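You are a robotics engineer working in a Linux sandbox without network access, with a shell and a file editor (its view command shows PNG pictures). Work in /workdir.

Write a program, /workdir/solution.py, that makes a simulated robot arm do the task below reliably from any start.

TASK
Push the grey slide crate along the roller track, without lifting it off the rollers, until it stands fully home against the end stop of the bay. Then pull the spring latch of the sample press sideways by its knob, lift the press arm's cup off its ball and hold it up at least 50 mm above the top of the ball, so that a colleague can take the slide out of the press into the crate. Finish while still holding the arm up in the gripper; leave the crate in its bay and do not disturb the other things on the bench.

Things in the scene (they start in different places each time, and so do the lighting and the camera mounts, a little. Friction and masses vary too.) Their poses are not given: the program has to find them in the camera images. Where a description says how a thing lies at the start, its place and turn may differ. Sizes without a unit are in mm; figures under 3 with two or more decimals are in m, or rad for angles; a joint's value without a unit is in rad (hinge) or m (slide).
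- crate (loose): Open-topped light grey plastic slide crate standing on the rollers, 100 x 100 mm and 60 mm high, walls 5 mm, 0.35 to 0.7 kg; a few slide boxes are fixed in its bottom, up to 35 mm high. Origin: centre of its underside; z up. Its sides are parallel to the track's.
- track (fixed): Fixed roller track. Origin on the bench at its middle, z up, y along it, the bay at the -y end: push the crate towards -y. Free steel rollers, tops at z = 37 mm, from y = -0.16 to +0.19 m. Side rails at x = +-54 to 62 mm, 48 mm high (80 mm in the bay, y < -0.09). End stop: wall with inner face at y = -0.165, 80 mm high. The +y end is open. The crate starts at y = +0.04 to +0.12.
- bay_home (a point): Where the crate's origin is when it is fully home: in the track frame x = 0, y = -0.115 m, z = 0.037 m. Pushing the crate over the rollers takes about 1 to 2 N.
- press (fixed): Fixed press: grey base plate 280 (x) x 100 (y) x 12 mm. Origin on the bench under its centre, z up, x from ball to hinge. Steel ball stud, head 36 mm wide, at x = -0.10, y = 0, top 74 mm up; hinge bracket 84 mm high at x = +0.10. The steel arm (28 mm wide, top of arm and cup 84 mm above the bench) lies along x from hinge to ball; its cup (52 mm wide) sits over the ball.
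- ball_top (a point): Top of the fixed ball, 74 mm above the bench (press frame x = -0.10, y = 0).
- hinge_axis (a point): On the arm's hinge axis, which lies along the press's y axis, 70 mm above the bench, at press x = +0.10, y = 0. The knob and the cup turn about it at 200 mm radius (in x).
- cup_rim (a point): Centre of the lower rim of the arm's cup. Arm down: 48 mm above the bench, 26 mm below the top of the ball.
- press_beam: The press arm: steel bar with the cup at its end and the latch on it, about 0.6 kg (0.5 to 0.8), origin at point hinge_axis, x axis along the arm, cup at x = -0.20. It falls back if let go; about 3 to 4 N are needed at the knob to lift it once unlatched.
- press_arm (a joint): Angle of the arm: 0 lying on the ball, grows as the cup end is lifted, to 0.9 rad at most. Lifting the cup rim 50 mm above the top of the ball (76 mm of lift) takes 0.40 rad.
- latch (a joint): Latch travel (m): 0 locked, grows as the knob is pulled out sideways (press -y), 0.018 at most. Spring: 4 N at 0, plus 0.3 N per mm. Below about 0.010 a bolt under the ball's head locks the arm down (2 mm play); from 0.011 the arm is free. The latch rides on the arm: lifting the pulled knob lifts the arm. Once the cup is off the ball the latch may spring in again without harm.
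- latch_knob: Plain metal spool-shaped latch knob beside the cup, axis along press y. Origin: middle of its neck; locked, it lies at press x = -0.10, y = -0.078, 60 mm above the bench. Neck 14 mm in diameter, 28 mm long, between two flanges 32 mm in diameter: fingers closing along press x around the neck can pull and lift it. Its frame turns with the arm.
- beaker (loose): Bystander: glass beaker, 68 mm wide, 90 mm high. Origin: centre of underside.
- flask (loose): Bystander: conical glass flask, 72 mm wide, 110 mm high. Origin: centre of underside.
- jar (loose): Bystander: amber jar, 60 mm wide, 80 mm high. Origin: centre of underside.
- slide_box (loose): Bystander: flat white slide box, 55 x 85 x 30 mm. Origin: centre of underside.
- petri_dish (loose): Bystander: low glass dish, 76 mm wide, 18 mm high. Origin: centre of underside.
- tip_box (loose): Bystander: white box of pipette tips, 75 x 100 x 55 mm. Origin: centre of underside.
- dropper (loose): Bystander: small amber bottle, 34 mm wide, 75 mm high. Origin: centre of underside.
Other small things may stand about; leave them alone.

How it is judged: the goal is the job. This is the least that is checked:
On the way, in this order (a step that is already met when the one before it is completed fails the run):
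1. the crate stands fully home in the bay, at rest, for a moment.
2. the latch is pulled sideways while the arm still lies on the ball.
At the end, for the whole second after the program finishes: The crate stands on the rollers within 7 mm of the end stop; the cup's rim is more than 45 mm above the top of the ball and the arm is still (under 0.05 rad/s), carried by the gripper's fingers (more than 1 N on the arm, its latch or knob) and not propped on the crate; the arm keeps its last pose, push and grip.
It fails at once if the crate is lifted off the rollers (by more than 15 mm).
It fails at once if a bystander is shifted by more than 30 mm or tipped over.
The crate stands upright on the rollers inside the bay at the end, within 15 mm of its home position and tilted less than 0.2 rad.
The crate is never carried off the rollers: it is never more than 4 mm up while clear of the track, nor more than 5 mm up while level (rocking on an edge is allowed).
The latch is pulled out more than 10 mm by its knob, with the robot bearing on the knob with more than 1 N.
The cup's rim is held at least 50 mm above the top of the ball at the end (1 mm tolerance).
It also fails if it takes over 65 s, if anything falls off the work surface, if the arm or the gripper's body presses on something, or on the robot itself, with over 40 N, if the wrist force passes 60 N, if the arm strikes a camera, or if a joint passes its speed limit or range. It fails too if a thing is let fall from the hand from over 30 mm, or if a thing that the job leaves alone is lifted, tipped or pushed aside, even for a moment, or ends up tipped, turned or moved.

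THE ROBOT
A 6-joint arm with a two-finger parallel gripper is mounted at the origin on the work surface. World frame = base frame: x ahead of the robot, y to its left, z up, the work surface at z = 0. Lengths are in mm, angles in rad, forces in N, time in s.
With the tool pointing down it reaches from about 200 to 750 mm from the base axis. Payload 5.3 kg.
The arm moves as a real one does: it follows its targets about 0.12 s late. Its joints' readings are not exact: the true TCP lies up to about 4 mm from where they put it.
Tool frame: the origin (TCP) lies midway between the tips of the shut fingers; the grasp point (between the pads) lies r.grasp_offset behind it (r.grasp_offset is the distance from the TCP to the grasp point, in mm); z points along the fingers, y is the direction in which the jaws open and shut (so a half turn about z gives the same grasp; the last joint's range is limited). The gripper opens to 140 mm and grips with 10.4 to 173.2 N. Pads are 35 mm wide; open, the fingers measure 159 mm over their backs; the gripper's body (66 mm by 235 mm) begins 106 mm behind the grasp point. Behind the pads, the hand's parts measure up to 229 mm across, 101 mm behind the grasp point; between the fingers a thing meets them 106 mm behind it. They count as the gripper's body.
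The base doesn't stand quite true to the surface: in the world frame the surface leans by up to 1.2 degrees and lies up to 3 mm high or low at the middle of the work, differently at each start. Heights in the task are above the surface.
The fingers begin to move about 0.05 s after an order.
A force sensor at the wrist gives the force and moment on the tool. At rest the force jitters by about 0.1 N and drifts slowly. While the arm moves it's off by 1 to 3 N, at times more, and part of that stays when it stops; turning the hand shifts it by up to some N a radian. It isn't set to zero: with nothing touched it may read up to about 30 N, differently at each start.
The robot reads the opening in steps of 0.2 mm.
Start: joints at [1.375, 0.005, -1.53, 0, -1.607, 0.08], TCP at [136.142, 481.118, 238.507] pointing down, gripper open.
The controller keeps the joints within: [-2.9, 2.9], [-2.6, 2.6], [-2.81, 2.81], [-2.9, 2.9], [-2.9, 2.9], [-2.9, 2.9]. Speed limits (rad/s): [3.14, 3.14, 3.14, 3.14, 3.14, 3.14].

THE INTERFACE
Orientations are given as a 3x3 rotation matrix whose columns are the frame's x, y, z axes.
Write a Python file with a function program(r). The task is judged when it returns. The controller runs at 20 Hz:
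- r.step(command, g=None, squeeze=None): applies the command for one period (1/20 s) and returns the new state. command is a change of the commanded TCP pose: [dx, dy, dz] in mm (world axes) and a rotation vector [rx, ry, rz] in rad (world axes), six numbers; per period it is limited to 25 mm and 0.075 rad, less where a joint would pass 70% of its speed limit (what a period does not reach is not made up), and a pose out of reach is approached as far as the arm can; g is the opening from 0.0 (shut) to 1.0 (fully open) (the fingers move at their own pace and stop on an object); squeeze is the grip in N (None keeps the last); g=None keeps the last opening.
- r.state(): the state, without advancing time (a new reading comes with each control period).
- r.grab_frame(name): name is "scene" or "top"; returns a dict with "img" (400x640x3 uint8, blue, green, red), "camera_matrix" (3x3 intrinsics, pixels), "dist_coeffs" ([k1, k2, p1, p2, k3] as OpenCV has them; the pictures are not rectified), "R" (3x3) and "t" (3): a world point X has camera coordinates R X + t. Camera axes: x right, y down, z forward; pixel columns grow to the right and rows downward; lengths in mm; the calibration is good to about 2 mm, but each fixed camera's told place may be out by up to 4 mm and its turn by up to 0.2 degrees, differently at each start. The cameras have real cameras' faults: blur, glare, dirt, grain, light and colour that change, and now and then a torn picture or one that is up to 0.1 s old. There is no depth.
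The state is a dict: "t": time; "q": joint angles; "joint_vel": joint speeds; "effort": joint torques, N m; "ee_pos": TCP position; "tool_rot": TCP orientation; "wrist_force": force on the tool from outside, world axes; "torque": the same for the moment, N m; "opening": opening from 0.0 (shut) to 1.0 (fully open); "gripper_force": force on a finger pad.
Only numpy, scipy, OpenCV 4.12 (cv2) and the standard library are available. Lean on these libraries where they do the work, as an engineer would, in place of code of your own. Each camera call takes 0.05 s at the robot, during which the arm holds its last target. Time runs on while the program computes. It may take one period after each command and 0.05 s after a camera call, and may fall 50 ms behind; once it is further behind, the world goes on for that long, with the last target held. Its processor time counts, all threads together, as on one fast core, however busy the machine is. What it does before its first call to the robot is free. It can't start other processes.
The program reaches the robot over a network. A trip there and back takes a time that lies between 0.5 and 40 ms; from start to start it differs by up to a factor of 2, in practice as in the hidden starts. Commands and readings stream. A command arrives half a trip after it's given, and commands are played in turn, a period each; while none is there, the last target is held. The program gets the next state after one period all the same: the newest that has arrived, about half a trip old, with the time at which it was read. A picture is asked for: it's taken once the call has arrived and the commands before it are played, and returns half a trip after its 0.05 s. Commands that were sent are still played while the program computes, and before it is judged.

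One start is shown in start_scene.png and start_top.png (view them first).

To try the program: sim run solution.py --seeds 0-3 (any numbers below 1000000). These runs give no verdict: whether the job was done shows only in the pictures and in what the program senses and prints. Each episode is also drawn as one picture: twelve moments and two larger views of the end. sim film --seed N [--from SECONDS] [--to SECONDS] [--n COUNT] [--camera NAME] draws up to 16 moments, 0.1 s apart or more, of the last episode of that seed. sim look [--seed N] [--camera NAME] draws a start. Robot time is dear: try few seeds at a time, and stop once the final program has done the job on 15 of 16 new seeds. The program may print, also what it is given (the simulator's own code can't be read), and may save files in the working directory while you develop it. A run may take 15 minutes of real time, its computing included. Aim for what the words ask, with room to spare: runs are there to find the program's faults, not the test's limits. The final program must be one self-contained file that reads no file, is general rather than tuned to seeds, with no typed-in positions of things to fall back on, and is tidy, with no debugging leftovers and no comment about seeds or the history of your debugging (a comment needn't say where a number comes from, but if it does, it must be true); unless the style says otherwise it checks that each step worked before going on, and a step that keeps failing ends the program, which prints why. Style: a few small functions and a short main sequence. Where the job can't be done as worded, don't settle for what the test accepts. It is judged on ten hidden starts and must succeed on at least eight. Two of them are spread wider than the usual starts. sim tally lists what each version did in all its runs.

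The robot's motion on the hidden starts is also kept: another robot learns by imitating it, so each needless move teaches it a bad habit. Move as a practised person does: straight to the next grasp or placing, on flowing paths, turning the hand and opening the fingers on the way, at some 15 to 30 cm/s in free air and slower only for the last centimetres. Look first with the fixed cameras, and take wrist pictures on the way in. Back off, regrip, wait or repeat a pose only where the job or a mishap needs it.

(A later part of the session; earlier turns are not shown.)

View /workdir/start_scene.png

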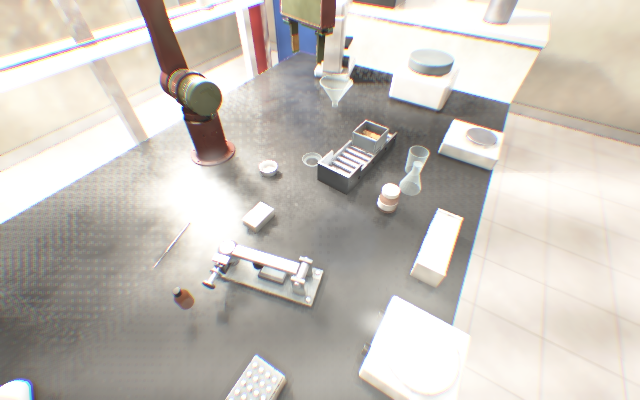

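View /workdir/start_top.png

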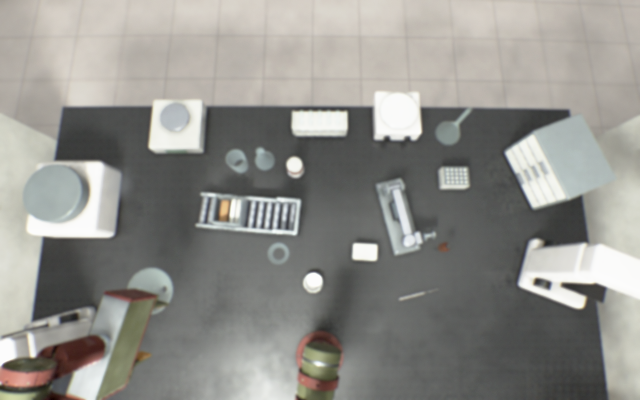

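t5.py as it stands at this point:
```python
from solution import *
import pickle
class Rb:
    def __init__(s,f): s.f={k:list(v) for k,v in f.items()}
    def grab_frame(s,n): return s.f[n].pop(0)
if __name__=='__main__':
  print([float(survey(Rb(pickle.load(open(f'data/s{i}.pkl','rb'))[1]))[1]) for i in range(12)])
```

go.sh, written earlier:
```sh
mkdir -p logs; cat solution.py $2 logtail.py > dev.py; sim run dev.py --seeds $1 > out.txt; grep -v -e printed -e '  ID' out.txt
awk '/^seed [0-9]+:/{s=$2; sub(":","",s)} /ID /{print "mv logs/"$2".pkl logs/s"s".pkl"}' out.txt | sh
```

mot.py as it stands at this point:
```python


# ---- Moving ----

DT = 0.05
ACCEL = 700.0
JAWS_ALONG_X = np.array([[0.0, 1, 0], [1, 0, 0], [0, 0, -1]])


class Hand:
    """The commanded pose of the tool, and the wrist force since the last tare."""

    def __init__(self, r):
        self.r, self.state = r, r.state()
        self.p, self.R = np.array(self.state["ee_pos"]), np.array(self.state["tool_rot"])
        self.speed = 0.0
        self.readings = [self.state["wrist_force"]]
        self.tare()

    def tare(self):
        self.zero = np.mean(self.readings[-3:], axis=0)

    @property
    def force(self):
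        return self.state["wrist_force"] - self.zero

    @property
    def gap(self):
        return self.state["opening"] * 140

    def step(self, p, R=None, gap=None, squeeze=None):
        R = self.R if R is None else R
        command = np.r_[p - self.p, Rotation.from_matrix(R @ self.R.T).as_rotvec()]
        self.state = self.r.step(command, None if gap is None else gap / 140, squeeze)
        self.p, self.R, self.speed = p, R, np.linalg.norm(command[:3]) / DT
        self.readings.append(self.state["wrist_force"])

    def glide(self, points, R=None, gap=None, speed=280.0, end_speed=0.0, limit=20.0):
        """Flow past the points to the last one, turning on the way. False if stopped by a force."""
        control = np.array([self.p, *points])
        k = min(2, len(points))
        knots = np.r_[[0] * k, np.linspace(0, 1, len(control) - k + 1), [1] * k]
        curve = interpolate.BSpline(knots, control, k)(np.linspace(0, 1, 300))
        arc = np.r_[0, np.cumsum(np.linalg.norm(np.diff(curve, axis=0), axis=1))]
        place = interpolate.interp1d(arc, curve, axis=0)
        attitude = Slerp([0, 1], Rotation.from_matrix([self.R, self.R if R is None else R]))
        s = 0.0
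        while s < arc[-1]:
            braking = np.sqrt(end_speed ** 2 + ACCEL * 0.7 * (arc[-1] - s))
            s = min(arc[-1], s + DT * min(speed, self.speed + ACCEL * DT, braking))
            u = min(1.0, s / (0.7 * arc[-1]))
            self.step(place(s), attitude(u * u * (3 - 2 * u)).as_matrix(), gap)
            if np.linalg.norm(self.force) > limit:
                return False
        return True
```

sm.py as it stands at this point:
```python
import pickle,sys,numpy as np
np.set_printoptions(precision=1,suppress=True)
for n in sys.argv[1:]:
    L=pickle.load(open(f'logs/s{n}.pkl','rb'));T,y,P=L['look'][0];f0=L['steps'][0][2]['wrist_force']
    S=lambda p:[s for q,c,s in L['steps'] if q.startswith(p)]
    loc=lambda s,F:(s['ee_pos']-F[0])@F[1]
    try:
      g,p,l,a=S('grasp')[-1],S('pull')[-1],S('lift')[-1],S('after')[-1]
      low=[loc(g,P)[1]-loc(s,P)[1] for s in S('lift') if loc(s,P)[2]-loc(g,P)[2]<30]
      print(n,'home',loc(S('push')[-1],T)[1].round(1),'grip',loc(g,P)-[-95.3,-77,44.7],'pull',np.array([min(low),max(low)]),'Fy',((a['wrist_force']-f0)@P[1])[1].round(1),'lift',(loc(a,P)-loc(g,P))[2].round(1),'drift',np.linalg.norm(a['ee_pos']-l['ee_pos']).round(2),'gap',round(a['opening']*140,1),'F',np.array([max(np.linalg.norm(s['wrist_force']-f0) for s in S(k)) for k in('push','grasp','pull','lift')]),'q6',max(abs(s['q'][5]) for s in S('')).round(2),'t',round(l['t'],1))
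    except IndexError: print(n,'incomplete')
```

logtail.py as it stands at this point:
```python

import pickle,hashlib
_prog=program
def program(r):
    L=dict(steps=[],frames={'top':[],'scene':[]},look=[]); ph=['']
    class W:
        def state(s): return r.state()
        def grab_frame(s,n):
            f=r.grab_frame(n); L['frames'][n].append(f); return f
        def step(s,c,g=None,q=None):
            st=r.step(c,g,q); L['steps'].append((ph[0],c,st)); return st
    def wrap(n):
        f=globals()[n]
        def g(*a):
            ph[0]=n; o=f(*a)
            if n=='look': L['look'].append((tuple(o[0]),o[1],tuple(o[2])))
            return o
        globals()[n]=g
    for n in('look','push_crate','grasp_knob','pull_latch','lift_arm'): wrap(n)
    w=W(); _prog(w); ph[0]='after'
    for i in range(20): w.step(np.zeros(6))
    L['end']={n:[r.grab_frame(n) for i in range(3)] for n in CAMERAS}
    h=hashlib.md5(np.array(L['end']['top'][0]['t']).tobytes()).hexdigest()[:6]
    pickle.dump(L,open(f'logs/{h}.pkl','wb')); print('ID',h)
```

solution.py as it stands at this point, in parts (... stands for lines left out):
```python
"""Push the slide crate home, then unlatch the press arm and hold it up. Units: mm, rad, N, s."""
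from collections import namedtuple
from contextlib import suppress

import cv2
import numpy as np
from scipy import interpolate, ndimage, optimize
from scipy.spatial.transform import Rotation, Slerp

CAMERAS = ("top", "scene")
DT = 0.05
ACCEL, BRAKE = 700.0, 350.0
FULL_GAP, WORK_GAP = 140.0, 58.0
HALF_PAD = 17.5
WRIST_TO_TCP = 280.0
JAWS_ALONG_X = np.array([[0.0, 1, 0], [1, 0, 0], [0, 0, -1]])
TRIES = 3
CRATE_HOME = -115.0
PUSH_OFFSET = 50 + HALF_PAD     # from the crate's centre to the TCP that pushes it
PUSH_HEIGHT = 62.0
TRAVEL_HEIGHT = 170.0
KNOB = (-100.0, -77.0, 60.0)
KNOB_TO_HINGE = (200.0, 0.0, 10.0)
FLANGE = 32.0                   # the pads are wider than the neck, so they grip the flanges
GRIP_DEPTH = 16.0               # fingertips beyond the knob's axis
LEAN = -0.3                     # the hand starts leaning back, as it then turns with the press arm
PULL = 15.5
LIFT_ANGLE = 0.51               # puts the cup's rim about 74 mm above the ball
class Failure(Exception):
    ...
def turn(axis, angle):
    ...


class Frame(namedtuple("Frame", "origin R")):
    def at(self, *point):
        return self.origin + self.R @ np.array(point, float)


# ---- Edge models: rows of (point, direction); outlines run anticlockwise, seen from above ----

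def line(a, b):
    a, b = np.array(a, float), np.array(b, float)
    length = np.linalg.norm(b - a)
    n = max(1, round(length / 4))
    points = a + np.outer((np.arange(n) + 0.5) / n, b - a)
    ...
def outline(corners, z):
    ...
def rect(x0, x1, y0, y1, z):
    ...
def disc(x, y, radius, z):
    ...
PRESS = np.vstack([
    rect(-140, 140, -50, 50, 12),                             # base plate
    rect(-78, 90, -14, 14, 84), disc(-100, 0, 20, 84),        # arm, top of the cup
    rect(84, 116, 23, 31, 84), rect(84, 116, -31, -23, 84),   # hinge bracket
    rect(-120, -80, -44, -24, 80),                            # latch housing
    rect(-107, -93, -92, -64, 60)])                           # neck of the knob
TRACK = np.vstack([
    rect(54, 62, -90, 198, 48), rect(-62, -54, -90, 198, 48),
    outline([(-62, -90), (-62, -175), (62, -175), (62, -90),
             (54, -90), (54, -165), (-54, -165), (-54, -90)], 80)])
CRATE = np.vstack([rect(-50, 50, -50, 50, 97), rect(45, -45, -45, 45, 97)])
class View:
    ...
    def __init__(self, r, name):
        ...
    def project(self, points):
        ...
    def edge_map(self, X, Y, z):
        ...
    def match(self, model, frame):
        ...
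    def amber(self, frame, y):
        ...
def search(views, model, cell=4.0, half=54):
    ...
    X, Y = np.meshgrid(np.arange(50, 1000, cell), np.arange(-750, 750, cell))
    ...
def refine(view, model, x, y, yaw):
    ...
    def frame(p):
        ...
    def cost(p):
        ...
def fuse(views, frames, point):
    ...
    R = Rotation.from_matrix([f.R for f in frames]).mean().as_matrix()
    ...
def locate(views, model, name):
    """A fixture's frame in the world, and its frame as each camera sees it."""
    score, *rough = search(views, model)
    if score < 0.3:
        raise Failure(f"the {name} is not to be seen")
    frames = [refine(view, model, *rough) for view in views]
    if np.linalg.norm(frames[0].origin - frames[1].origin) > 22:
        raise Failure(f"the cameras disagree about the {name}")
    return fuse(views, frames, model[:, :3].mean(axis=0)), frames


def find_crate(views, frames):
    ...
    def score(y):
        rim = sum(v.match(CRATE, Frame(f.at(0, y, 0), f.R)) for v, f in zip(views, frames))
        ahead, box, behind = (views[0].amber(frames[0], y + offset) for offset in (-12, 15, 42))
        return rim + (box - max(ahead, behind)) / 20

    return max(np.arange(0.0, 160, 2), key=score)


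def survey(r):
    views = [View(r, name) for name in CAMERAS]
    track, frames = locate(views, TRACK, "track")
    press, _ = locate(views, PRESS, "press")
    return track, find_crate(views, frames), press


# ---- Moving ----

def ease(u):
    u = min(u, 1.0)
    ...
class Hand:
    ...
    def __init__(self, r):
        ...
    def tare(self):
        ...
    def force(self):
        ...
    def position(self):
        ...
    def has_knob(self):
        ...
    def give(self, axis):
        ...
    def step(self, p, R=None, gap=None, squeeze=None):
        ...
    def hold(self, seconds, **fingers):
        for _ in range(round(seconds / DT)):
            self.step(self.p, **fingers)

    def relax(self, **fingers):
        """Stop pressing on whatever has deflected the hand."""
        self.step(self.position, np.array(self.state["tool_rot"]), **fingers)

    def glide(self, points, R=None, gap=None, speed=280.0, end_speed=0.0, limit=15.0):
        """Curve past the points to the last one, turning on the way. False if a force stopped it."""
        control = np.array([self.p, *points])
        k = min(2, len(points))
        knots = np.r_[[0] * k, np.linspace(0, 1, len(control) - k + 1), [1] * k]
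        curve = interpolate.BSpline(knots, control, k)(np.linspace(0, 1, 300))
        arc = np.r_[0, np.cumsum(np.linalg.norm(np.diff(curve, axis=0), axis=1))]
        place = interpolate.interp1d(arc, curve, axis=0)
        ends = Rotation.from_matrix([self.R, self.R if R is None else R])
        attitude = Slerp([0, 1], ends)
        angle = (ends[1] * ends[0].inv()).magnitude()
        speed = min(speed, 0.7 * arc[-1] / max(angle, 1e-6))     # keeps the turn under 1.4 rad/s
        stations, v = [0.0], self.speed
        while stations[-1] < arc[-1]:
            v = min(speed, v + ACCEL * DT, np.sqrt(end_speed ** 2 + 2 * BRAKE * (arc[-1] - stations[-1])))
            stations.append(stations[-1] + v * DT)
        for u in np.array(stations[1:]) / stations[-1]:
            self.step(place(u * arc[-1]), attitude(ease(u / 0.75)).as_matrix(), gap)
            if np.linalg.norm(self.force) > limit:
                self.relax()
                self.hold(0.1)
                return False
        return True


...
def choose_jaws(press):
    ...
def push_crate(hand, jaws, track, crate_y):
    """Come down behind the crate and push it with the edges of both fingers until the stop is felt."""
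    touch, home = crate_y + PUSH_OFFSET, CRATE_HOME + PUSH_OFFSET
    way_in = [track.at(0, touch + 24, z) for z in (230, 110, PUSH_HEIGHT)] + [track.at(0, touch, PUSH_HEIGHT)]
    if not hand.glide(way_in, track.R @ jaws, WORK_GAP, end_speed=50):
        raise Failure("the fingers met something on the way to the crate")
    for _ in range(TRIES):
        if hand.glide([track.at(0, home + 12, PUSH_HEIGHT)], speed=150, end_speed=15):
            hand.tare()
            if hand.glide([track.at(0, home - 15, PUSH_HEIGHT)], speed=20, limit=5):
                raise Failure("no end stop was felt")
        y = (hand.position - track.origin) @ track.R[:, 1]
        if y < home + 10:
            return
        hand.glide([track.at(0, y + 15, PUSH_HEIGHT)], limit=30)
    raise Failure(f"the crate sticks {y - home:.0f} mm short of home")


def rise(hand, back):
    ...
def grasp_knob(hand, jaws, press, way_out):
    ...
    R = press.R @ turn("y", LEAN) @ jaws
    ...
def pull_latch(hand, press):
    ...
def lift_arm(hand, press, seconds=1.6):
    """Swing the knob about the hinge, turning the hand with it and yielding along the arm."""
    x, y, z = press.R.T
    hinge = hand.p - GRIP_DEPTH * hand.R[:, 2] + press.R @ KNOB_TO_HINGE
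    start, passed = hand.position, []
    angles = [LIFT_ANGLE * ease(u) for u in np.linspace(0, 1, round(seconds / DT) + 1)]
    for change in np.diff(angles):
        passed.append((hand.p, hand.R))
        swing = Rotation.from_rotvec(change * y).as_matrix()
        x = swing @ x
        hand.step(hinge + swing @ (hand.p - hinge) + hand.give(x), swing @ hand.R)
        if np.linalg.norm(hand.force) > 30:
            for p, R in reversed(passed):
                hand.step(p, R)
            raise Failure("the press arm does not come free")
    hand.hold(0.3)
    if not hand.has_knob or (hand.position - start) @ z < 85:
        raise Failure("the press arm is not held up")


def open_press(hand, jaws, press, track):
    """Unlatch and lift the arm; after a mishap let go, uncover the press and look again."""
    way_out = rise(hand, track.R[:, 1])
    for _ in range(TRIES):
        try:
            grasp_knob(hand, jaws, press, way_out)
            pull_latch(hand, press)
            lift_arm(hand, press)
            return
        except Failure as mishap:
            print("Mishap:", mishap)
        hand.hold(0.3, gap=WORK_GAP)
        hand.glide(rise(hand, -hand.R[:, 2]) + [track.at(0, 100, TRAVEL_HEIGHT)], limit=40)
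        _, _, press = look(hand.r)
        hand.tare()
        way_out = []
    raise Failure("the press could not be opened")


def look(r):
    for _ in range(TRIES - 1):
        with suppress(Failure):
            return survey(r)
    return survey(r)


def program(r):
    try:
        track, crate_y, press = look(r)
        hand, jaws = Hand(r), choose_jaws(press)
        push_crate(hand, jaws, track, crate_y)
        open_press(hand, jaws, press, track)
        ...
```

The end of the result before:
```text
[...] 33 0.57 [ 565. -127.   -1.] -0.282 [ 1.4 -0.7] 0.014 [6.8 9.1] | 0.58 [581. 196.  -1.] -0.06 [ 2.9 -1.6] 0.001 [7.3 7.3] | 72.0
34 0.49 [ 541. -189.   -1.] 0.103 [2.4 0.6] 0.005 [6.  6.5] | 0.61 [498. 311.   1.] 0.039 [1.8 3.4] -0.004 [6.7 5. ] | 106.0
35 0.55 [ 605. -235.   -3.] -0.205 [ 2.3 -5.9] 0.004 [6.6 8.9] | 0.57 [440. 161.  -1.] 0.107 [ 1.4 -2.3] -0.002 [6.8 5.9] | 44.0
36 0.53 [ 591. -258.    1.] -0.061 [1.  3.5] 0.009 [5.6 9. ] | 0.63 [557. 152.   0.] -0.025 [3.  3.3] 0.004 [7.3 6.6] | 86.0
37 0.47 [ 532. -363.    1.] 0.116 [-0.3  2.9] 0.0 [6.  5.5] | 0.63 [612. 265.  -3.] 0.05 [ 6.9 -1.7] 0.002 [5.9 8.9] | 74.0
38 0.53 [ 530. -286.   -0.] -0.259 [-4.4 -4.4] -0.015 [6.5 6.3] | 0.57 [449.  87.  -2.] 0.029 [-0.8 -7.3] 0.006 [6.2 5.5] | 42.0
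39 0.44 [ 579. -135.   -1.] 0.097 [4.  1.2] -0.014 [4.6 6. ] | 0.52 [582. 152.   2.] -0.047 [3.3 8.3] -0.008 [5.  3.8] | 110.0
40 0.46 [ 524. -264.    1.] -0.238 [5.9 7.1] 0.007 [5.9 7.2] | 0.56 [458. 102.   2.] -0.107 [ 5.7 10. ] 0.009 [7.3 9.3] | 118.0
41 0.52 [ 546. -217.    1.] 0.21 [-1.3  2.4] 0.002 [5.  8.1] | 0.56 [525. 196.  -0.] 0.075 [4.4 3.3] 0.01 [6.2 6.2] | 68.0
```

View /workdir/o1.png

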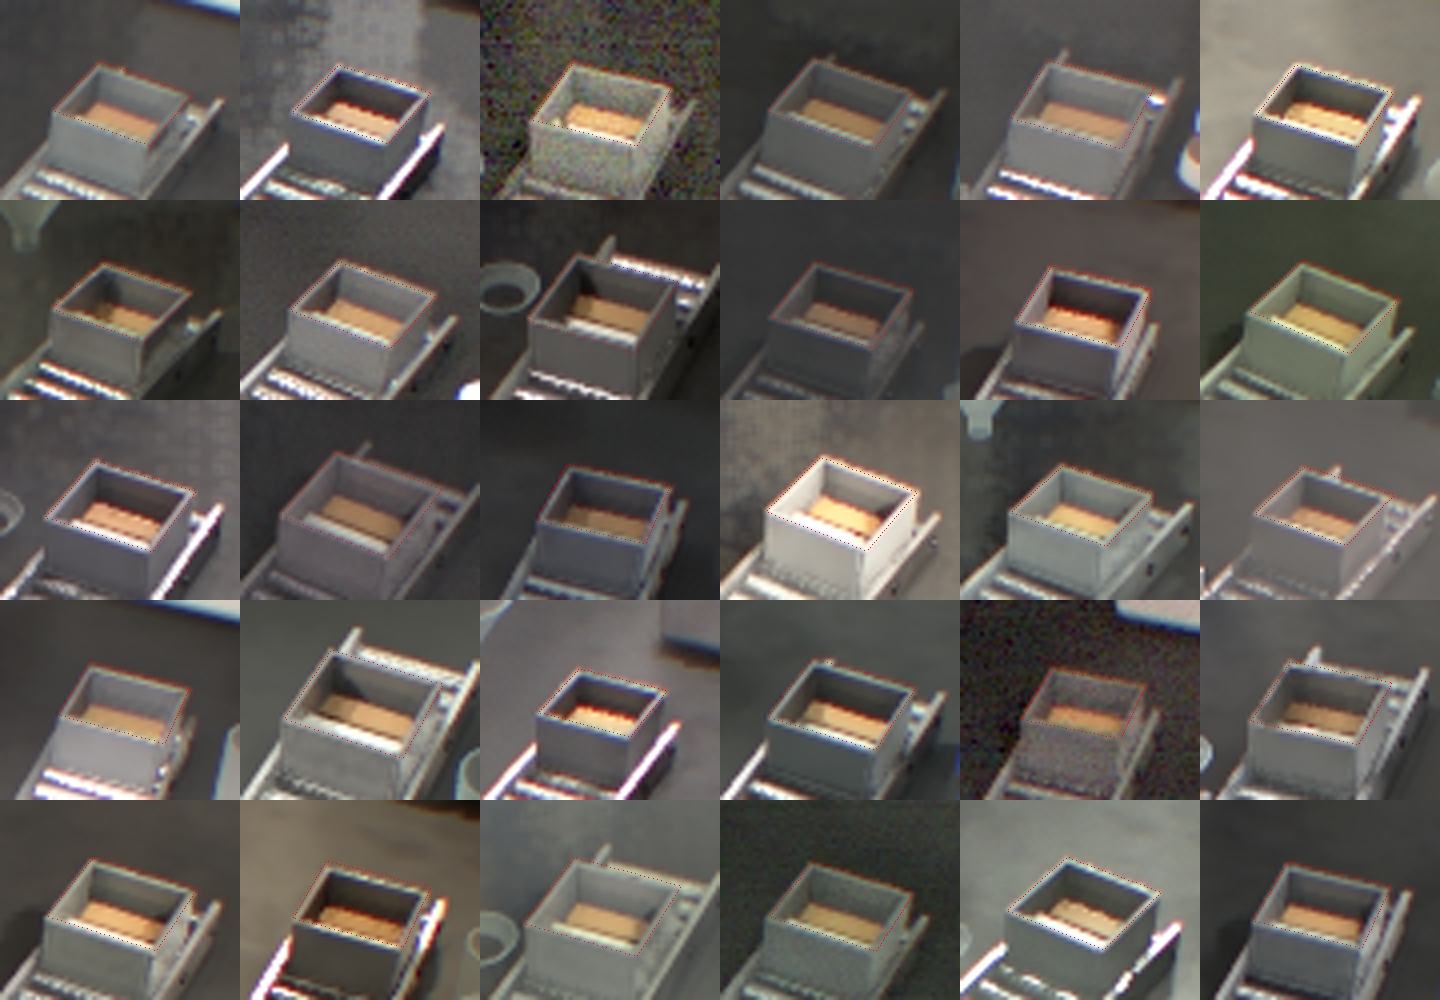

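```bash
cd /workdir; python3 - <<'E'
s=open('solution.py').read()
def rep(a,b):
    global s
    assert s.count(a)==1,a
    s=s.replace(a,b)
rep("home + 12","home + 14");rep("home - 15, PUSH_HEIGHT)], speed=20, limit=5","home - 22, PUSH_HEIGHT)], speed=20, limit=6");rep("y < home + 10","y < home + 14")
rep("origin) > 22","origin) > 28");rep("hand.force) > 30","hand.force) > 22");rep("limit=15.0","limit=20.0")
rep('''def survey(r):
    views = [View(r, name) for name in CAMERAS]
    track, frames = locate(views, TRACK, "track")
    press, _ = locate(views, PRESS, "press")
    return track, find_crate(views, frames), press
''','''def find_press(views):
    return locate(views, PRESS, "press")[0]


def find_all(views):
    track, frames = locate(views, TRACK, "track")
    return track, find_crate(views, frames), find_press(views)


def look(r, find):
    """Run `find` on new pictures, taking more if it fails."""
    for _ in range(TRIES):
        try:
            return find([View(r, name) for name in CAMERAS])
        except Failure as mishap:
            print("Mishap:", mishap)
    raise Failure("the bench could not be made out")
''')
rep('''def look(r):
    for _ in range(TRIES - 1):
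        with suppress(Failure):
            return survey(r)
    return survey(r)


''','')
rep("from contextlib import suppress\n","")
rep("_, _, press = look(hand.r)","press = look(hand.r, find_press)");rep("= look(r)","= look(r, find_all)")
rep("outlines run anticlockwise, seen from above","the part lies to the left, seen from above")
open('solution.py','w').write(s)
E
sed -i "s/if n=='look':/if n=='look' and len(o)==3:/" logtail.py
cat > chk.py <<'E'
from t5 import *
import sys
tiles=[]
for n in sys.argv[1:]:
    L=pickle.load(open(f'logs/s{n}.pkl','rb')); r=Rb(L['frames']); V=[View(r,k) for k in CAMERAS]; r=Rb(L['end']); E=[View(r,k) for k in CAMERAS]
    f=locate(V,TRACK,'')[1][1]; y=max(np.arange(-130,-90,.5),key=lambda y:E[1].match(CRATE,Frame(f.at(0,y,0),f.R)))
    F=locate(V,PRESS,'')[1]; A=np.vstack([rect(-178,-10,-14,14,14),disc(-200,0,20,14)])
    a=max(np.arange(0,.8,.01),key=lambda a:sum(e.match(A,Frame(g.at(100,0,70),g.R@turn('y',a))) for e,g in zip(E,F)))
    print(n,'crate y',y,'arm angle',round(a,2))
    im=cv2.resize(np.mean([k['img'] for k in L['end']['scene']],0).astype(np.uint8)[100:360,130:450],None,fx=1.3,fy=1.3,interpolation=cv2.INTER_CUBIC); cv2.putText(im,n,(5,20),0,.6,(0,255,255),2); tiles.append(im)
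cv2.imwrite('o1.png',np.vstack([np.hstack(tiles[i:i+4]) for i in range(0,len(tiles),4)]))
E
sh go.sh 100-107 | grep -v drawn; python3 sm.py $(seq 100 107); python3 chk.py $(seq 100 107)
```

View /workdir/o1.png

```text
seed 100: ran (15.3 s, 0.85 s of it while the program computed)
  peaks (forces smoothed over 0.04 s; joint_speed as a share of its limit): {'wrist_N': 21.13, 'joint_speed': 0.28}
    The crate is home and the press arm is held up.
seed 101: ran (15.65 s, 0.88 s of it while the program computed)
  peaks (forces smoothed over 0.04 s; joint_speed as a share of its limit): {'wrist_N': 22.54, 'joint_speed': 0.26}
    The crate is home and the press arm is held up.
seed 102: ran (15.34 s, 0.87 s of it while the program computed)
  peaks (forces smoothed over 0.04 s; joint_speed as a share of its limit): {'wrist_N': 18.63, 'joint_speed': 0.24}
    The crate is home and the press arm is held up.
seed 103: ran (15.13 s, 0.87 s of it while the program computed)
  peaks (forces smoothed over 0.04 s; joint_speed as a share of its limit): {'wrist_N': 23.53, 'joint_speed': 0.32}
    The crate is home and the press arm is held up.
seed 104: ran (15.33 s, 0.93 s of it while the program computed)
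  peaks (forces smoothed over 0.04 s; joint_speed as a share of its limit): {'wrist_N': 22.54, 'joint_speed': 0.29}
    The crate is home and the press arm is held up.
seed 105: ran (15.37 s, 0.9 s of it while the program computed)
  peaks (forces smoothed over 0.04 s; joint_speed as a share of its limit): {'wrist_N': 23.17, 'joint_speed': 0.32}
    The crate is home and the press arm is held up.
seed 106: ran (15.32 s, 0.85 s of it while the program computed)
  peaks (forces smoothed over 0.04 s; joint_speed as a share of its limit): {'wrist_N': 19.72, 'joint_speed': 0.24}
    The crate is home and the press arm is held up.
seed 107: ran (14.48 s, 0.79 s of it while the program computed)
  peaks (forces smoothed over 0.04 s; joint_speed as a share of its limit): {'wrist_N': 16.05, 'joint_speed': 0.28}
    The crate is home and the press arm is held up.
8 run
100 home -44.8 grip [2.1 0.2 1.2] pull [14.3 15.3] Fy 8.6 lift 96.4 drift 0.03 gap 30.7 F [ 6.9  9.2 22.1 10.4] q6 2.16 t 12.7
101 home -48.6 grip [0.5 0.2 0.6] pull [14.1 15.1] Fy 9.4 lift 97.6 drift 0.07 gap 30.7 F [ 7.1  4.6 23.8 11.1] q6 2.35 t 13.0
102 home -49.1 grip [0.6 0.3 0.7] pull [14.5 15.3] Fy 8.5 lift 96.4 drift 0.02 gap 30.7 F [ 8.   5.3 19.4 10.1] q6 2.04 t 12.7
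103 home -53.2 grip [1.1 0.3 0.7] pull [14.2 15. ] Fy 8.8 lift 97.8 drift 0.03 gap 30.5 F [12.9  6.9 24.8 10.5] q6 2.66 t 12.5
104 home -49.7 grip [2.8 0.2 1.3] pull [14.1 15.1] Fy 8.4 lift 96.7 drift 0.07 gap 30.7 F [10.1 12.  24.2  9.9] q6 2.32 t 12.7
105 home -50.4 grip [0.5 0.2 0.6] pull [13.8 15.2] Fy 8.2 lift 96.7 drift 0.06 gap 30.7 F [ 8.3  5.1 24.3 10.1] q6 2.47 t 12.7
106 home -47.3 grip [1.5 0.2 1. ] pull [14.4 15.4] Fy 8.1 lift 96.3 drift 0.04 gap 30.7 F [ 7.5  7.8 20.2 10. ] q6 2.05 t 12.7
107 home -45.0 grip [1.  0.3 0.8] pull [14.3 15.3] Fy 8.9 lift 96.8 drift 0.04 gap 30.5 F [ 8.8  5.3 16.5 10.8] q6 1.91 t 11.8
100 crate y -114.0 arm angle 0.46
101 crate y -117.5 arm angle 0.76
102 crate y -108.0 arm angle 0.49
103 crate y -114.5 arm angle 0.5
104 crate y -116.0 arm angle 0.47
105 crate y -113.5 arm angle 0.51
106 crate y -113.5 arm angle 0.44
107 crate y -116.0 arm angle 0.47
```

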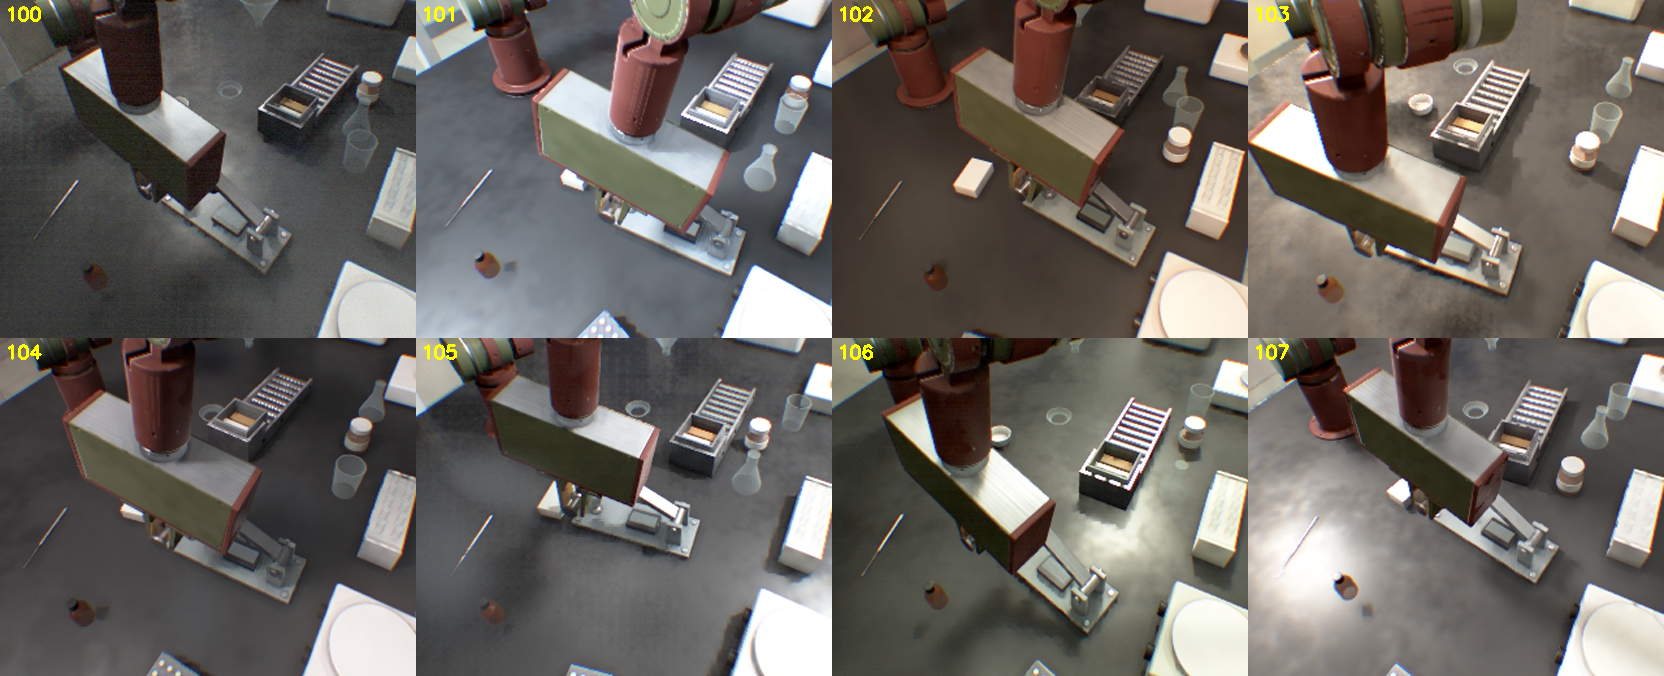

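```bash
cd /workdir; cat > c2.py <<'E'
from t5 import *
o=[]
for n in (102,103):
    L=pickle.load(open(f'logs/s{n}.pkl','rb')); r=Rb(L['frames']); V=[View(r,k) for k in CAMERAS]; row=[]
    for v,f,k in zip(V,locate(V,TRACK,'')[1],CAMERAS):
        p=v.project((CRATE[:100,:3]+[0,-115,0])@f.R.T+f.origin); c0=p.mean(0).astype(int)-[35,28]
        im=cv2.resize(np.mean([q['img'] for q in L['end'][k]],0).astype(np.uint8)[c0[1]:c0[1]+56,c0[0]:c0[0]+70],None,fx=8,fy=8,interpolation=cv2.INTER_CUBIC); im=cv2.normalize(im,None,0,255,cv2.NORM_MINMAX)
        for q in ((p-c0+.5)*8).astype(int): cv2.circle(im,tuple(map(int,q)),1,(0,0,255),-1)
        row.append(im)
    o.append(np.hstack(row))
cv2.imwrite('z.png',np.vstack(o))
E
python3 c2.py; sim run solution.py --seeds 108-115 | tee out.txt; sim tally
python3 - <<'E'
import cv2,re,numpy as np
t=[cv2.resize(cv2.imread(p)[675:],None,fx=.8,fy=.8,interpolation=cv2.INTER_AREA) for p in re.findall(r'picture: (\S+)',open('out.txt').read())]
if len(t)%2:t.append(t[0]*0)
cv2.imwrite('o1.png',np.vstack([np.hstack(t[i:i+2]) for i in range(0,len(t),2)]))
E
```

View /workdir/z.png

View /workdir/o1.png

```bash
cd /workdir; sed -n '1,32p;/^def locate/,$p' solution.py
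```

```text
seed 108: ran (14.42 s, 0.88 s of it while the program computed)
  peaks (forces smoothed over 0.04 s; joint_speed as a share of its limit): {'wrist_N': 23.1, 'joint_speed': 0.28}
  printed:
    The crate is home and the press arm is held up.
seed 109: ran (12.94 s, 0.87 s of it while the program computed)
  peaks (forces smoothed over 0.04 s; joint_speed as a share of its limit): {'wrist_N': 19.2, 'joint_speed': 0.32}
  printed:
    The crate is home and the press arm is held up.
seed 110: ran (14.22 s, 0.86 s of it while the program computed)
  peaks (forces smoothed over 0.04 s; joint_speed as a share of its limit): {'wrist_N': 20.92, 'joint_speed': 0.24}
  printed:
    The crate is home and the press arm is held up.
seed 111: ran (13.88 s, 0.91 s of it while the program computed)
  peaks (forces smoothed over 0.04 s; joint_speed as a share of its limit): {'wrist_N': 25.08, 'joint_speed': 0.29}
  printed:
    The crate is home and the press arm is held up.
seed 112: ran (14.07 s, 0.9 s of it while the program computed)
  peaks (forces smoothed over 0.04 s; joint_speed as a share of its limit): {'wrist_N': 21.17, 'joint_speed': 0.35}
  printed:
    The crate is home and the press arm is held up.
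seed 113: ran (14.09 s, 0.88 s of it while the program computed)
  peaks (forces smoothed over 0.04 s; joint_speed as a share of its limit): {'wrist_N': 23.04, 'joint_speed': 0.26}
  printed:
    The crate is home and the press arm is held up.
seed 114: ran (14.36 s, 0.88 s of it while the program computed)
  peaks (forces smoothed over 0.04 s; joint_speed as a share of its limit): {'wrist_N': 20.98, 'joint_speed': 0.25}
  printed:
    The crate is home and the press arm is held up.
seed 115: ran (14.82 s, 0.9 s of it while the program computed)
  peaks (forces smoothed over 0.04 s; joint_speed as a share of its limit): {'wrist_N': 22.63, 'joint_speed': 0.26}
  printed:
    The crate is home and the press arm is held up.
seed 108 drawn, picture: /workdir/pics/film_65_108.png
seed 109 drawn, picture: /workdir/pics/film_65_109.png
seed 110 drawn, picture: /workdir/pics/film_65_110.png
seed 111 drawn, picture: /workdir/pics/film_65_111.png
seed 112 drawn, picture: /workdir/pics/film_65_112.png
seed 113 drawn, picture: /workdir/pics/film_65_113.png
seed 114 drawn, picture: /workdir/pics/film_65_114.png
seed 115 drawn, picture: /workdir/pics/film_65_115.png
8 run
version 1, cap.py: 12 runs, on seeds 0-11; peak wrist force 0 N, highest fall 0 mm, largest shift of a thing to be left alone 0 mm
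version 2, probe.py: 1 runs, on seeds 3; peak wrist force 16 N, highest fall 0 mm, largest shift of a thing to be left alone 0 mm
version 3, dev.py: 1 runs, on seeds 11; peak wrist force 28 N, highest fall 0 mm, largest shift of a thing to be left alone 0 mm
version 4, dev.py: 4 runs, on seeds 8-11; peak wrist force 24 N, highest fall 0 mm, largest shift of a thing to be left alone 0 mm
version 5, dev.py: 1 runs, on seeds 1; peak wrist force 44 N, highest fall 0 mm, largest shift of a thing to be left alone 0 mm
version 6, cap.py: 30 runs, on seeds 12-41; peak wrist force 0 N, highest fall 0 mm, largest shift of a thing to be left alone 0 mm
version 7, dev.py: 8 runs, on seeds 100-107; peak wrist force 24 N, highest fall 0 mm, largest shift of a thing to be left alone 0 mm
version 8, solution.py as it stands: 8 runs, on seeds 108-115; peak wrist force 25 N, highest fall 0 mm, largest shift of a thing to be left alone 0 mm
```

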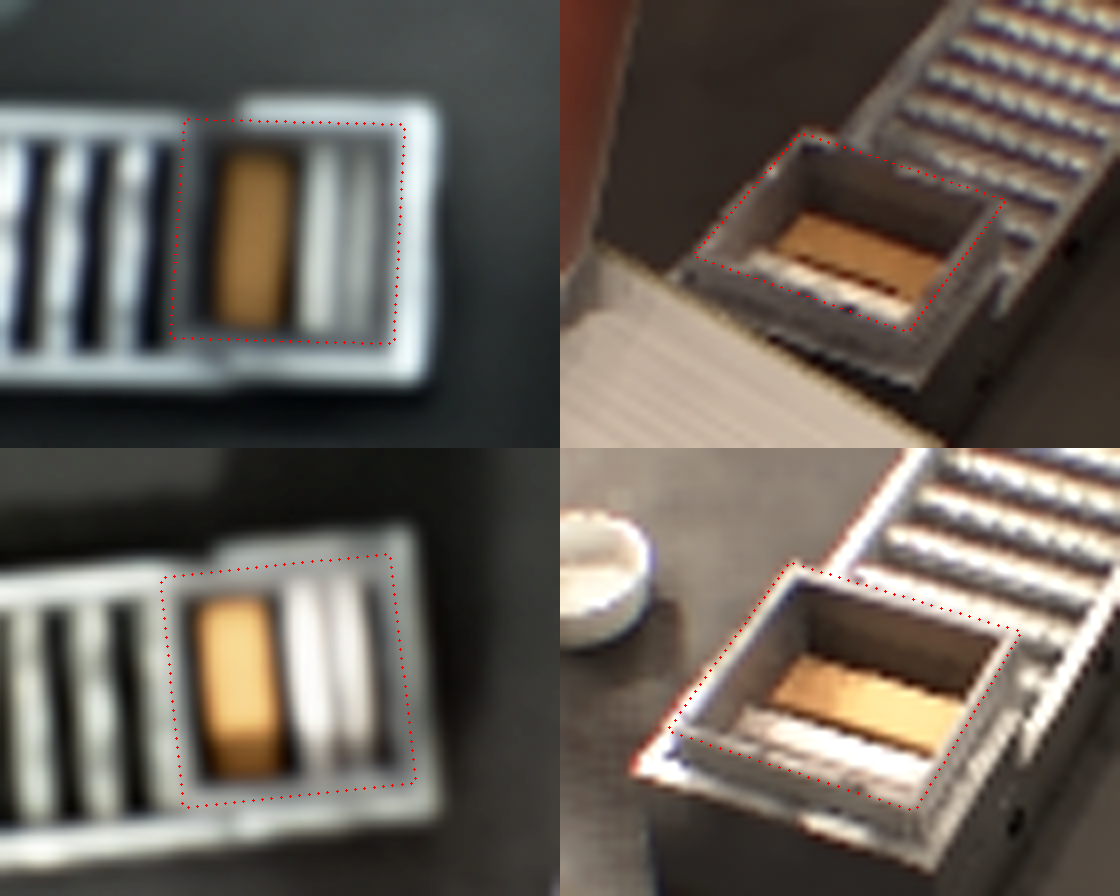

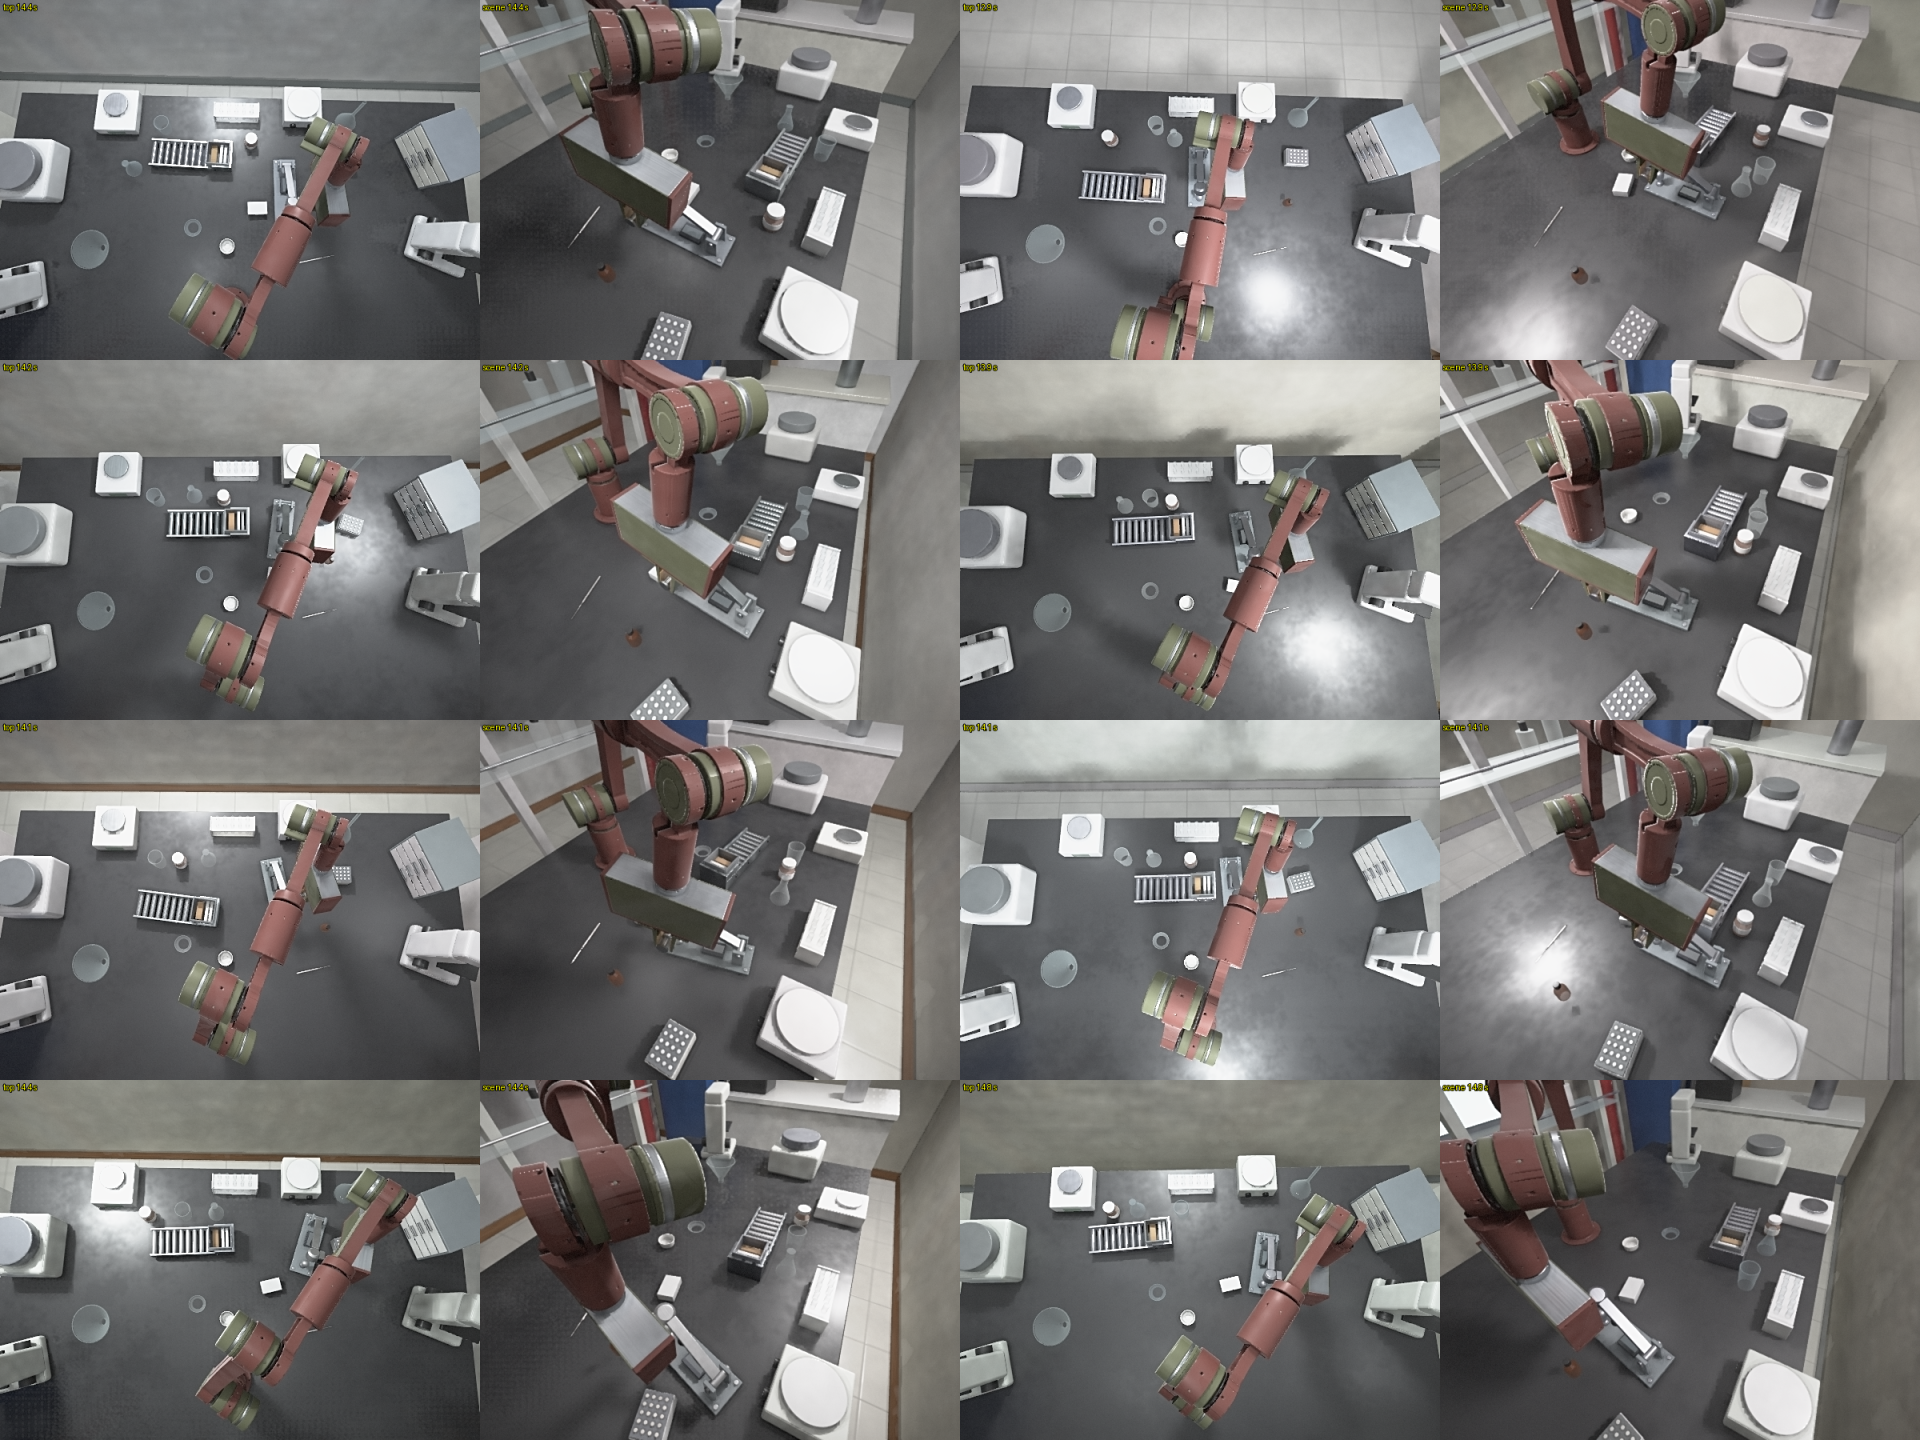

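```text
"""Push the slide crate home, then unlatch the press arm and hold it up. Units: mm, rad, N, s."""
from collections import namedtuple

import cv2
import numpy as np
from scipy import interpolate, ndimage, optimize
from scipy.spatial.transform import Rotation, Slerp

CAMERAS = ("top", "scene")
DT = 0.05
ACCEL, BRAKE = 700.0, 350.0
FULL_GAP, WORK_GAP = 140.0, 58.0
HALF_PAD = 17.5
WRIST_TO_TCP = 280.0
JAWS_ALONG_X = np.array([[0.0, 1, 0], [1, 0, 0], [0, 0, -1]])
TRIES = 3

CRATE_HOME = -115.0
PUSH_OFFSET = 50 + HALF_PAD     # from the crate's centre to the TCP that pushes it
PUSH_HEIGHT = 62.0
TRAVEL_HEIGHT = 170.0

KNOB = (-100.0, -77.0, 60.0)
KNOB_TO_HINGE = (200.0, 0.0, 10.0)
FLANGE = 32.0                   # the pads are wider than the neck, so they grip the flanges
GRIP_DEPTH = 16.0               # fingertips beyond the knob's axis
LEAN = -0.3                     # the hand starts leaning back, as it then turns with the press arm
PULL = 15.5
LIFT_ANGLE = 0.51               # puts the cup's rim about 74 mm above the ball


class Failure(Exception):
def locate(views, model, name):
    """A fixture's frame in the world, and its frame as each camera sees it."""
    score, *rough = search(views, model)
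    if score < 0.3:
        raise Failure(f"the {name} is not to be seen")
    frames = [refine(view, model, *rough) for view in views]
    if np.linalg.norm(frames[0].origin - frames[1].origin) > 28:
        raise Failure(f"the cameras disagree about the {name}")
    return fuse(views, frames, model[:, :3].mean(axis=0)), frames


def find_crate(views, frames):
    """The crate's y on the track, from its rim and from the amber slide box that the top camera sees."""
    def score(y):
        rim = sum(v.match(CRATE, Frame(f.at(0, y, 0), f.R)) for v, f in zip(views, frames))
        ahead, box, behind = (views[0].amber(frames[0], y + offset) for offset in (-12, 15, 42))
        return rim + (box - max(ahead, behind)) / 20

    return max(np.arange(0.0, 160, 2), key=score)


def find_press(views):
    return locate(views, PRESS, "press")[0]


def find_all(views):
    track, frames = locate(views, TRACK, "track")
    return track, find_crate(views, frames), find_press(views)


def look(r, find):
    """Run `find` on new pictures, taking more if it fails."""
    for _ in range(TRIES):
        try:
            return find([View(r, name) for name in CAMERAS])
        except Failure as mishap:
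            print("Mishap:", mishap)
    raise Failure("the bench could not be made out")


# ---- Moving ----

def ease(u):
    u = min(u, 1.0)
    return u * u * (3 - 2 * u)


class Hand:
    """Keeps the commanded pose (p, R) of the tool, and gives the wrist force since the last tare."""

    def __init__(self, r):
        self.r, self.state = r, r.state()
        self.p, self.R, self.speed = self.position, np.array(self.state["tool_rot"]), 0.0
        self.tare()

    def tare(self):
        self.zero = np.array(self.state["wrist_force"])

    @property
    def force(self):
        return self.state["wrist_force"] - self.zero

    @property
    def position(self):
        return np.array(self.state["ee_pos"])

    @property
    def has_knob(self):
        gap = self.state["opening"] * FULL_GAP
        return FLANGE - 4 < gap < FLANGE + 1 and self.state["gripper_force"] > 5

    def give(self, axis):
        """A small move that eases the force along an axis."""
        return axis * np.clip(0.02 * (self.force @ axis), -0.5, 0.5)

    def step(self, p, R=None, gap=None, squeeze=None):
        R = self.R if R is None else R
        command = np.r_[p - self.p, Rotation.from_matrix(R @ self.R.T).as_rotvec()]
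        self.state = self.r.step(command, None if gap is None else gap / FULL_GAP, squeeze)
        self.p, self.R, self.speed = p, R, np.linalg.norm(command[:3]) / DT

    def hold(self, seconds, **fingers):
        for _ in range(round(seconds / DT)):
            self.step(self.p, **fingers)

    def relax(self, **fingers):
        """Stop pressing on whatever has deflected the hand."""
        self.step(self.position, np.array(self.state["tool_rot"]), **fingers)

    def glide(self, points, R=None, gap=None, speed=280.0, end_speed=0.0, limit=20.0):
        """Curve past the points to the last one, turning on the way. False if a force stopped it."""
        control = np.array([self.p, *points])
        k = min(2, len(points))
        knots = np.r_[[0] * k, np.linspace(0, 1, len(control) - k + 1), [1] * k]
        curve = interpolate.BSpline(knots, control, k)(np.linspace(0, 1, 300))
        arc = np.r_[0, np.cumsum(np.linalg.norm(np.diff(curve, axis=0), axis=1))]
        place = interpolate.interp1d(arc, curve, axis=0)
        ends = Rotation.from_matrix([self.R, self.R if R is None else R])
        attitude = Slerp([0, 1], ends)
        angle = (ends[1] * ends[0].inv()).magnitude()
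        speed = min(speed, 0.7 * arc[-1] / max(angle, 1e-6))     # keeps the turn under 1.4 rad/s
        stations, v = [0.0], self.speed
        while stations[-1] < arc[-1]:
            v = min(speed, v + ACCEL * DT, np.sqrt(end_speed ** 2 + 2 * BRAKE * (arc[-1] - stations[-1])))
            stations.append(stations[-1] + v * DT)
        for u in np.array(stations[1:]) / stations[-1]:
            self.step(place(u * arc[-1]), attitude(ease(u / 0.75)).as_matrix(), gap)
            if np.linalg.norm(self.force) > limit:
                self.relax()
                self.hold(0.1)
                return False
        return True


# ---- The job ----

def choose_jaws(press):
    """The hand's attitude for the whole job: half a turn round only if the last joint needs it."""
    wrist = press.at(*KNOB) + WRIST_TO_TCP * np.sin(LEAN) * press.R[:, 0]
    last_joint = np.arctan2(wrist[1], wrist[0]) - np.arctan2(press.R[1, 0], press.R[0, 0]) - np.pi / 2
    return JAWS_ALONG_X if last_joint > -2.65 else turn("z", np.pi) @ JAWS_ALONG_X


def push_crate(hand, jaws, track, crate_y):
    """Come down behind the crate and push it with the edges of both fingers until the stop is felt."""
    touch, home = crate_y + PUSH_OFFSET, CRATE_HOME + PUSH_OFFSET
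    way_in = [track.at(0, touch + 24, z) for z in (230, 110, PUSH_HEIGHT)] + [track.at(0, touch, PUSH_HEIGHT)]
    if not hand.glide(way_in, track.R @ jaws, WORK_GAP, end_speed=50):
        raise Failure("the fingers met something on the way to the crate")
    for _ in range(TRIES):
        if hand.glide([track.at(0, home + 14, PUSH_HEIGHT)], speed=150, end_speed=15):
            hand.tare()
            if hand.glide([track.at(0, home - 22, PUSH_HEIGHT)], speed=20, limit=6):
                raise Failure("no end stop was felt")
        y = (hand.position - track.origin) @ track.R[:, 1]
        if y < home + 14:
            return
        hand.glide([track.at(0, y + 15, PUSH_HEIGHT)], limit=30)
    raise Failure(f"the crate sticks {y - home:.0f} mm short of home")


def rise(hand, back):
    """Waypoints that leave a contact along `back` and climb to the travel height."""
    clear = hand.p + 10 * back + (0, 0, 8)
    return [clear, np.r_[clear[:2], TRAVEL_HEIGHT]]


def grasp_knob(hand, jaws, press, way_out):
    """Straddle the knob and close gently, letting it centre the hand."""
    R = press.R @ turn("y", LEAN) @ jaws
    grip = press.at(*KNOB) + GRIP_DEPTH * R[:, 2]
    if not hand.glide(way_out + [grip - d * R[:, 2] for d in (135, 50, 0)], R, WORK_GAP):
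        raise Failure("the fingers met something on the way to the knob")
    hand.tare()
    for gap in np.arange(WORK_GAP, 0, -2.5):
        hand.step(hand.p + 2 * hand.give(R[:, 1]), gap=gap, squeeze=15)
        if hand.has_knob:
            hand.relax(gap=0, squeeze=50)
            hand.hold(0.1)
            return
    raise Failure("the fingers missed the knob")


def pull_latch(hand, press):
    """Draw the knob out by PULL as measured at the hand, yielding across the latch."""
    x, y, z = press.R.T
    start = hand.position
    for i in range(60):
        left = PULL - (start - hand.position) @ y
        if not hand.has_knob:
            raise Failure("the knob slipped out while being pulled")
        if left < 1:
            return
        if hand.force @ y > 25:
            break
        hand.step(hand.p - y * min(0.2 * (i + 1), 1.5, 0.2 * left) + hand.give(x) + hand.give(z))
    raise Failure("the latch does not come out")


def lift_arm(hand, press, seconds=1.6):
    """Swing the knob about the hinge, turning the hand with it and yielding along the arm."""
    x, y, z = press.R.T
    hinge = hand.p - GRIP_DEPTH * hand.R[:, 2] + press.R @ KNOB_TO_HINGE
    start, passed = hand.position, []
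    angles = [LIFT_ANGLE * ease(u) for u in np.linspace(0, 1, round(seconds / DT) + 1)]
    for change in np.diff(angles):
        passed.append((hand.p, hand.R))
        swing = Rotation.from_rotvec(change * y).as_matrix()
        x = swing @ x
        hand.step(hinge + swing @ (hand.p - hinge) + hand.give(x), swing @ hand.R)
        if np.linalg.norm(hand.force) > 22:
            for p, R in reversed(passed):
                hand.step(p, R)
            raise Failure("the press arm does not come free")
    hand.hold(0.3)
    if not hand.has_knob or (hand.position - start) @ z < 85:
        raise Failure("the press arm is not held up")


def open_press(hand, jaws, press, track):
    """Unlatch and lift the arm; after a mishap let go, uncover the press and look again."""
    way_out = rise(hand, track.R[:, 1])
    for _ in range(TRIES):
        try:
            grasp_knob(hand, jaws, press, way_out)
            pull_latch(hand, press)
            lift_arm(hand, press)
            return
        except Failure as mishap:
            print("Mishap:", mishap)
        hand.hold(0.3, gap=WORK_GAP)
        hand.glide(rise(hand, -hand.R[:, 2]) + [track.at(0, 100, TRAVEL_HEIGHT)], limit=40)
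        press = look(hand.r, find_press)
        hand.tare()
        way_out = []
    raise Failure("the press could not be opened")


def program(r):
    try:
        track, crate_y, press = look(r, find_all)
        hand, jaws = Hand(r), choose_jaws(press)
        push_crate(hand, jaws, track, crate_y)
        open_press(hand, jaws, press, track)
        print("The crate is home and the press arm is held up.")
    except Failure as reason:
        print("Stopped:", reason)
```

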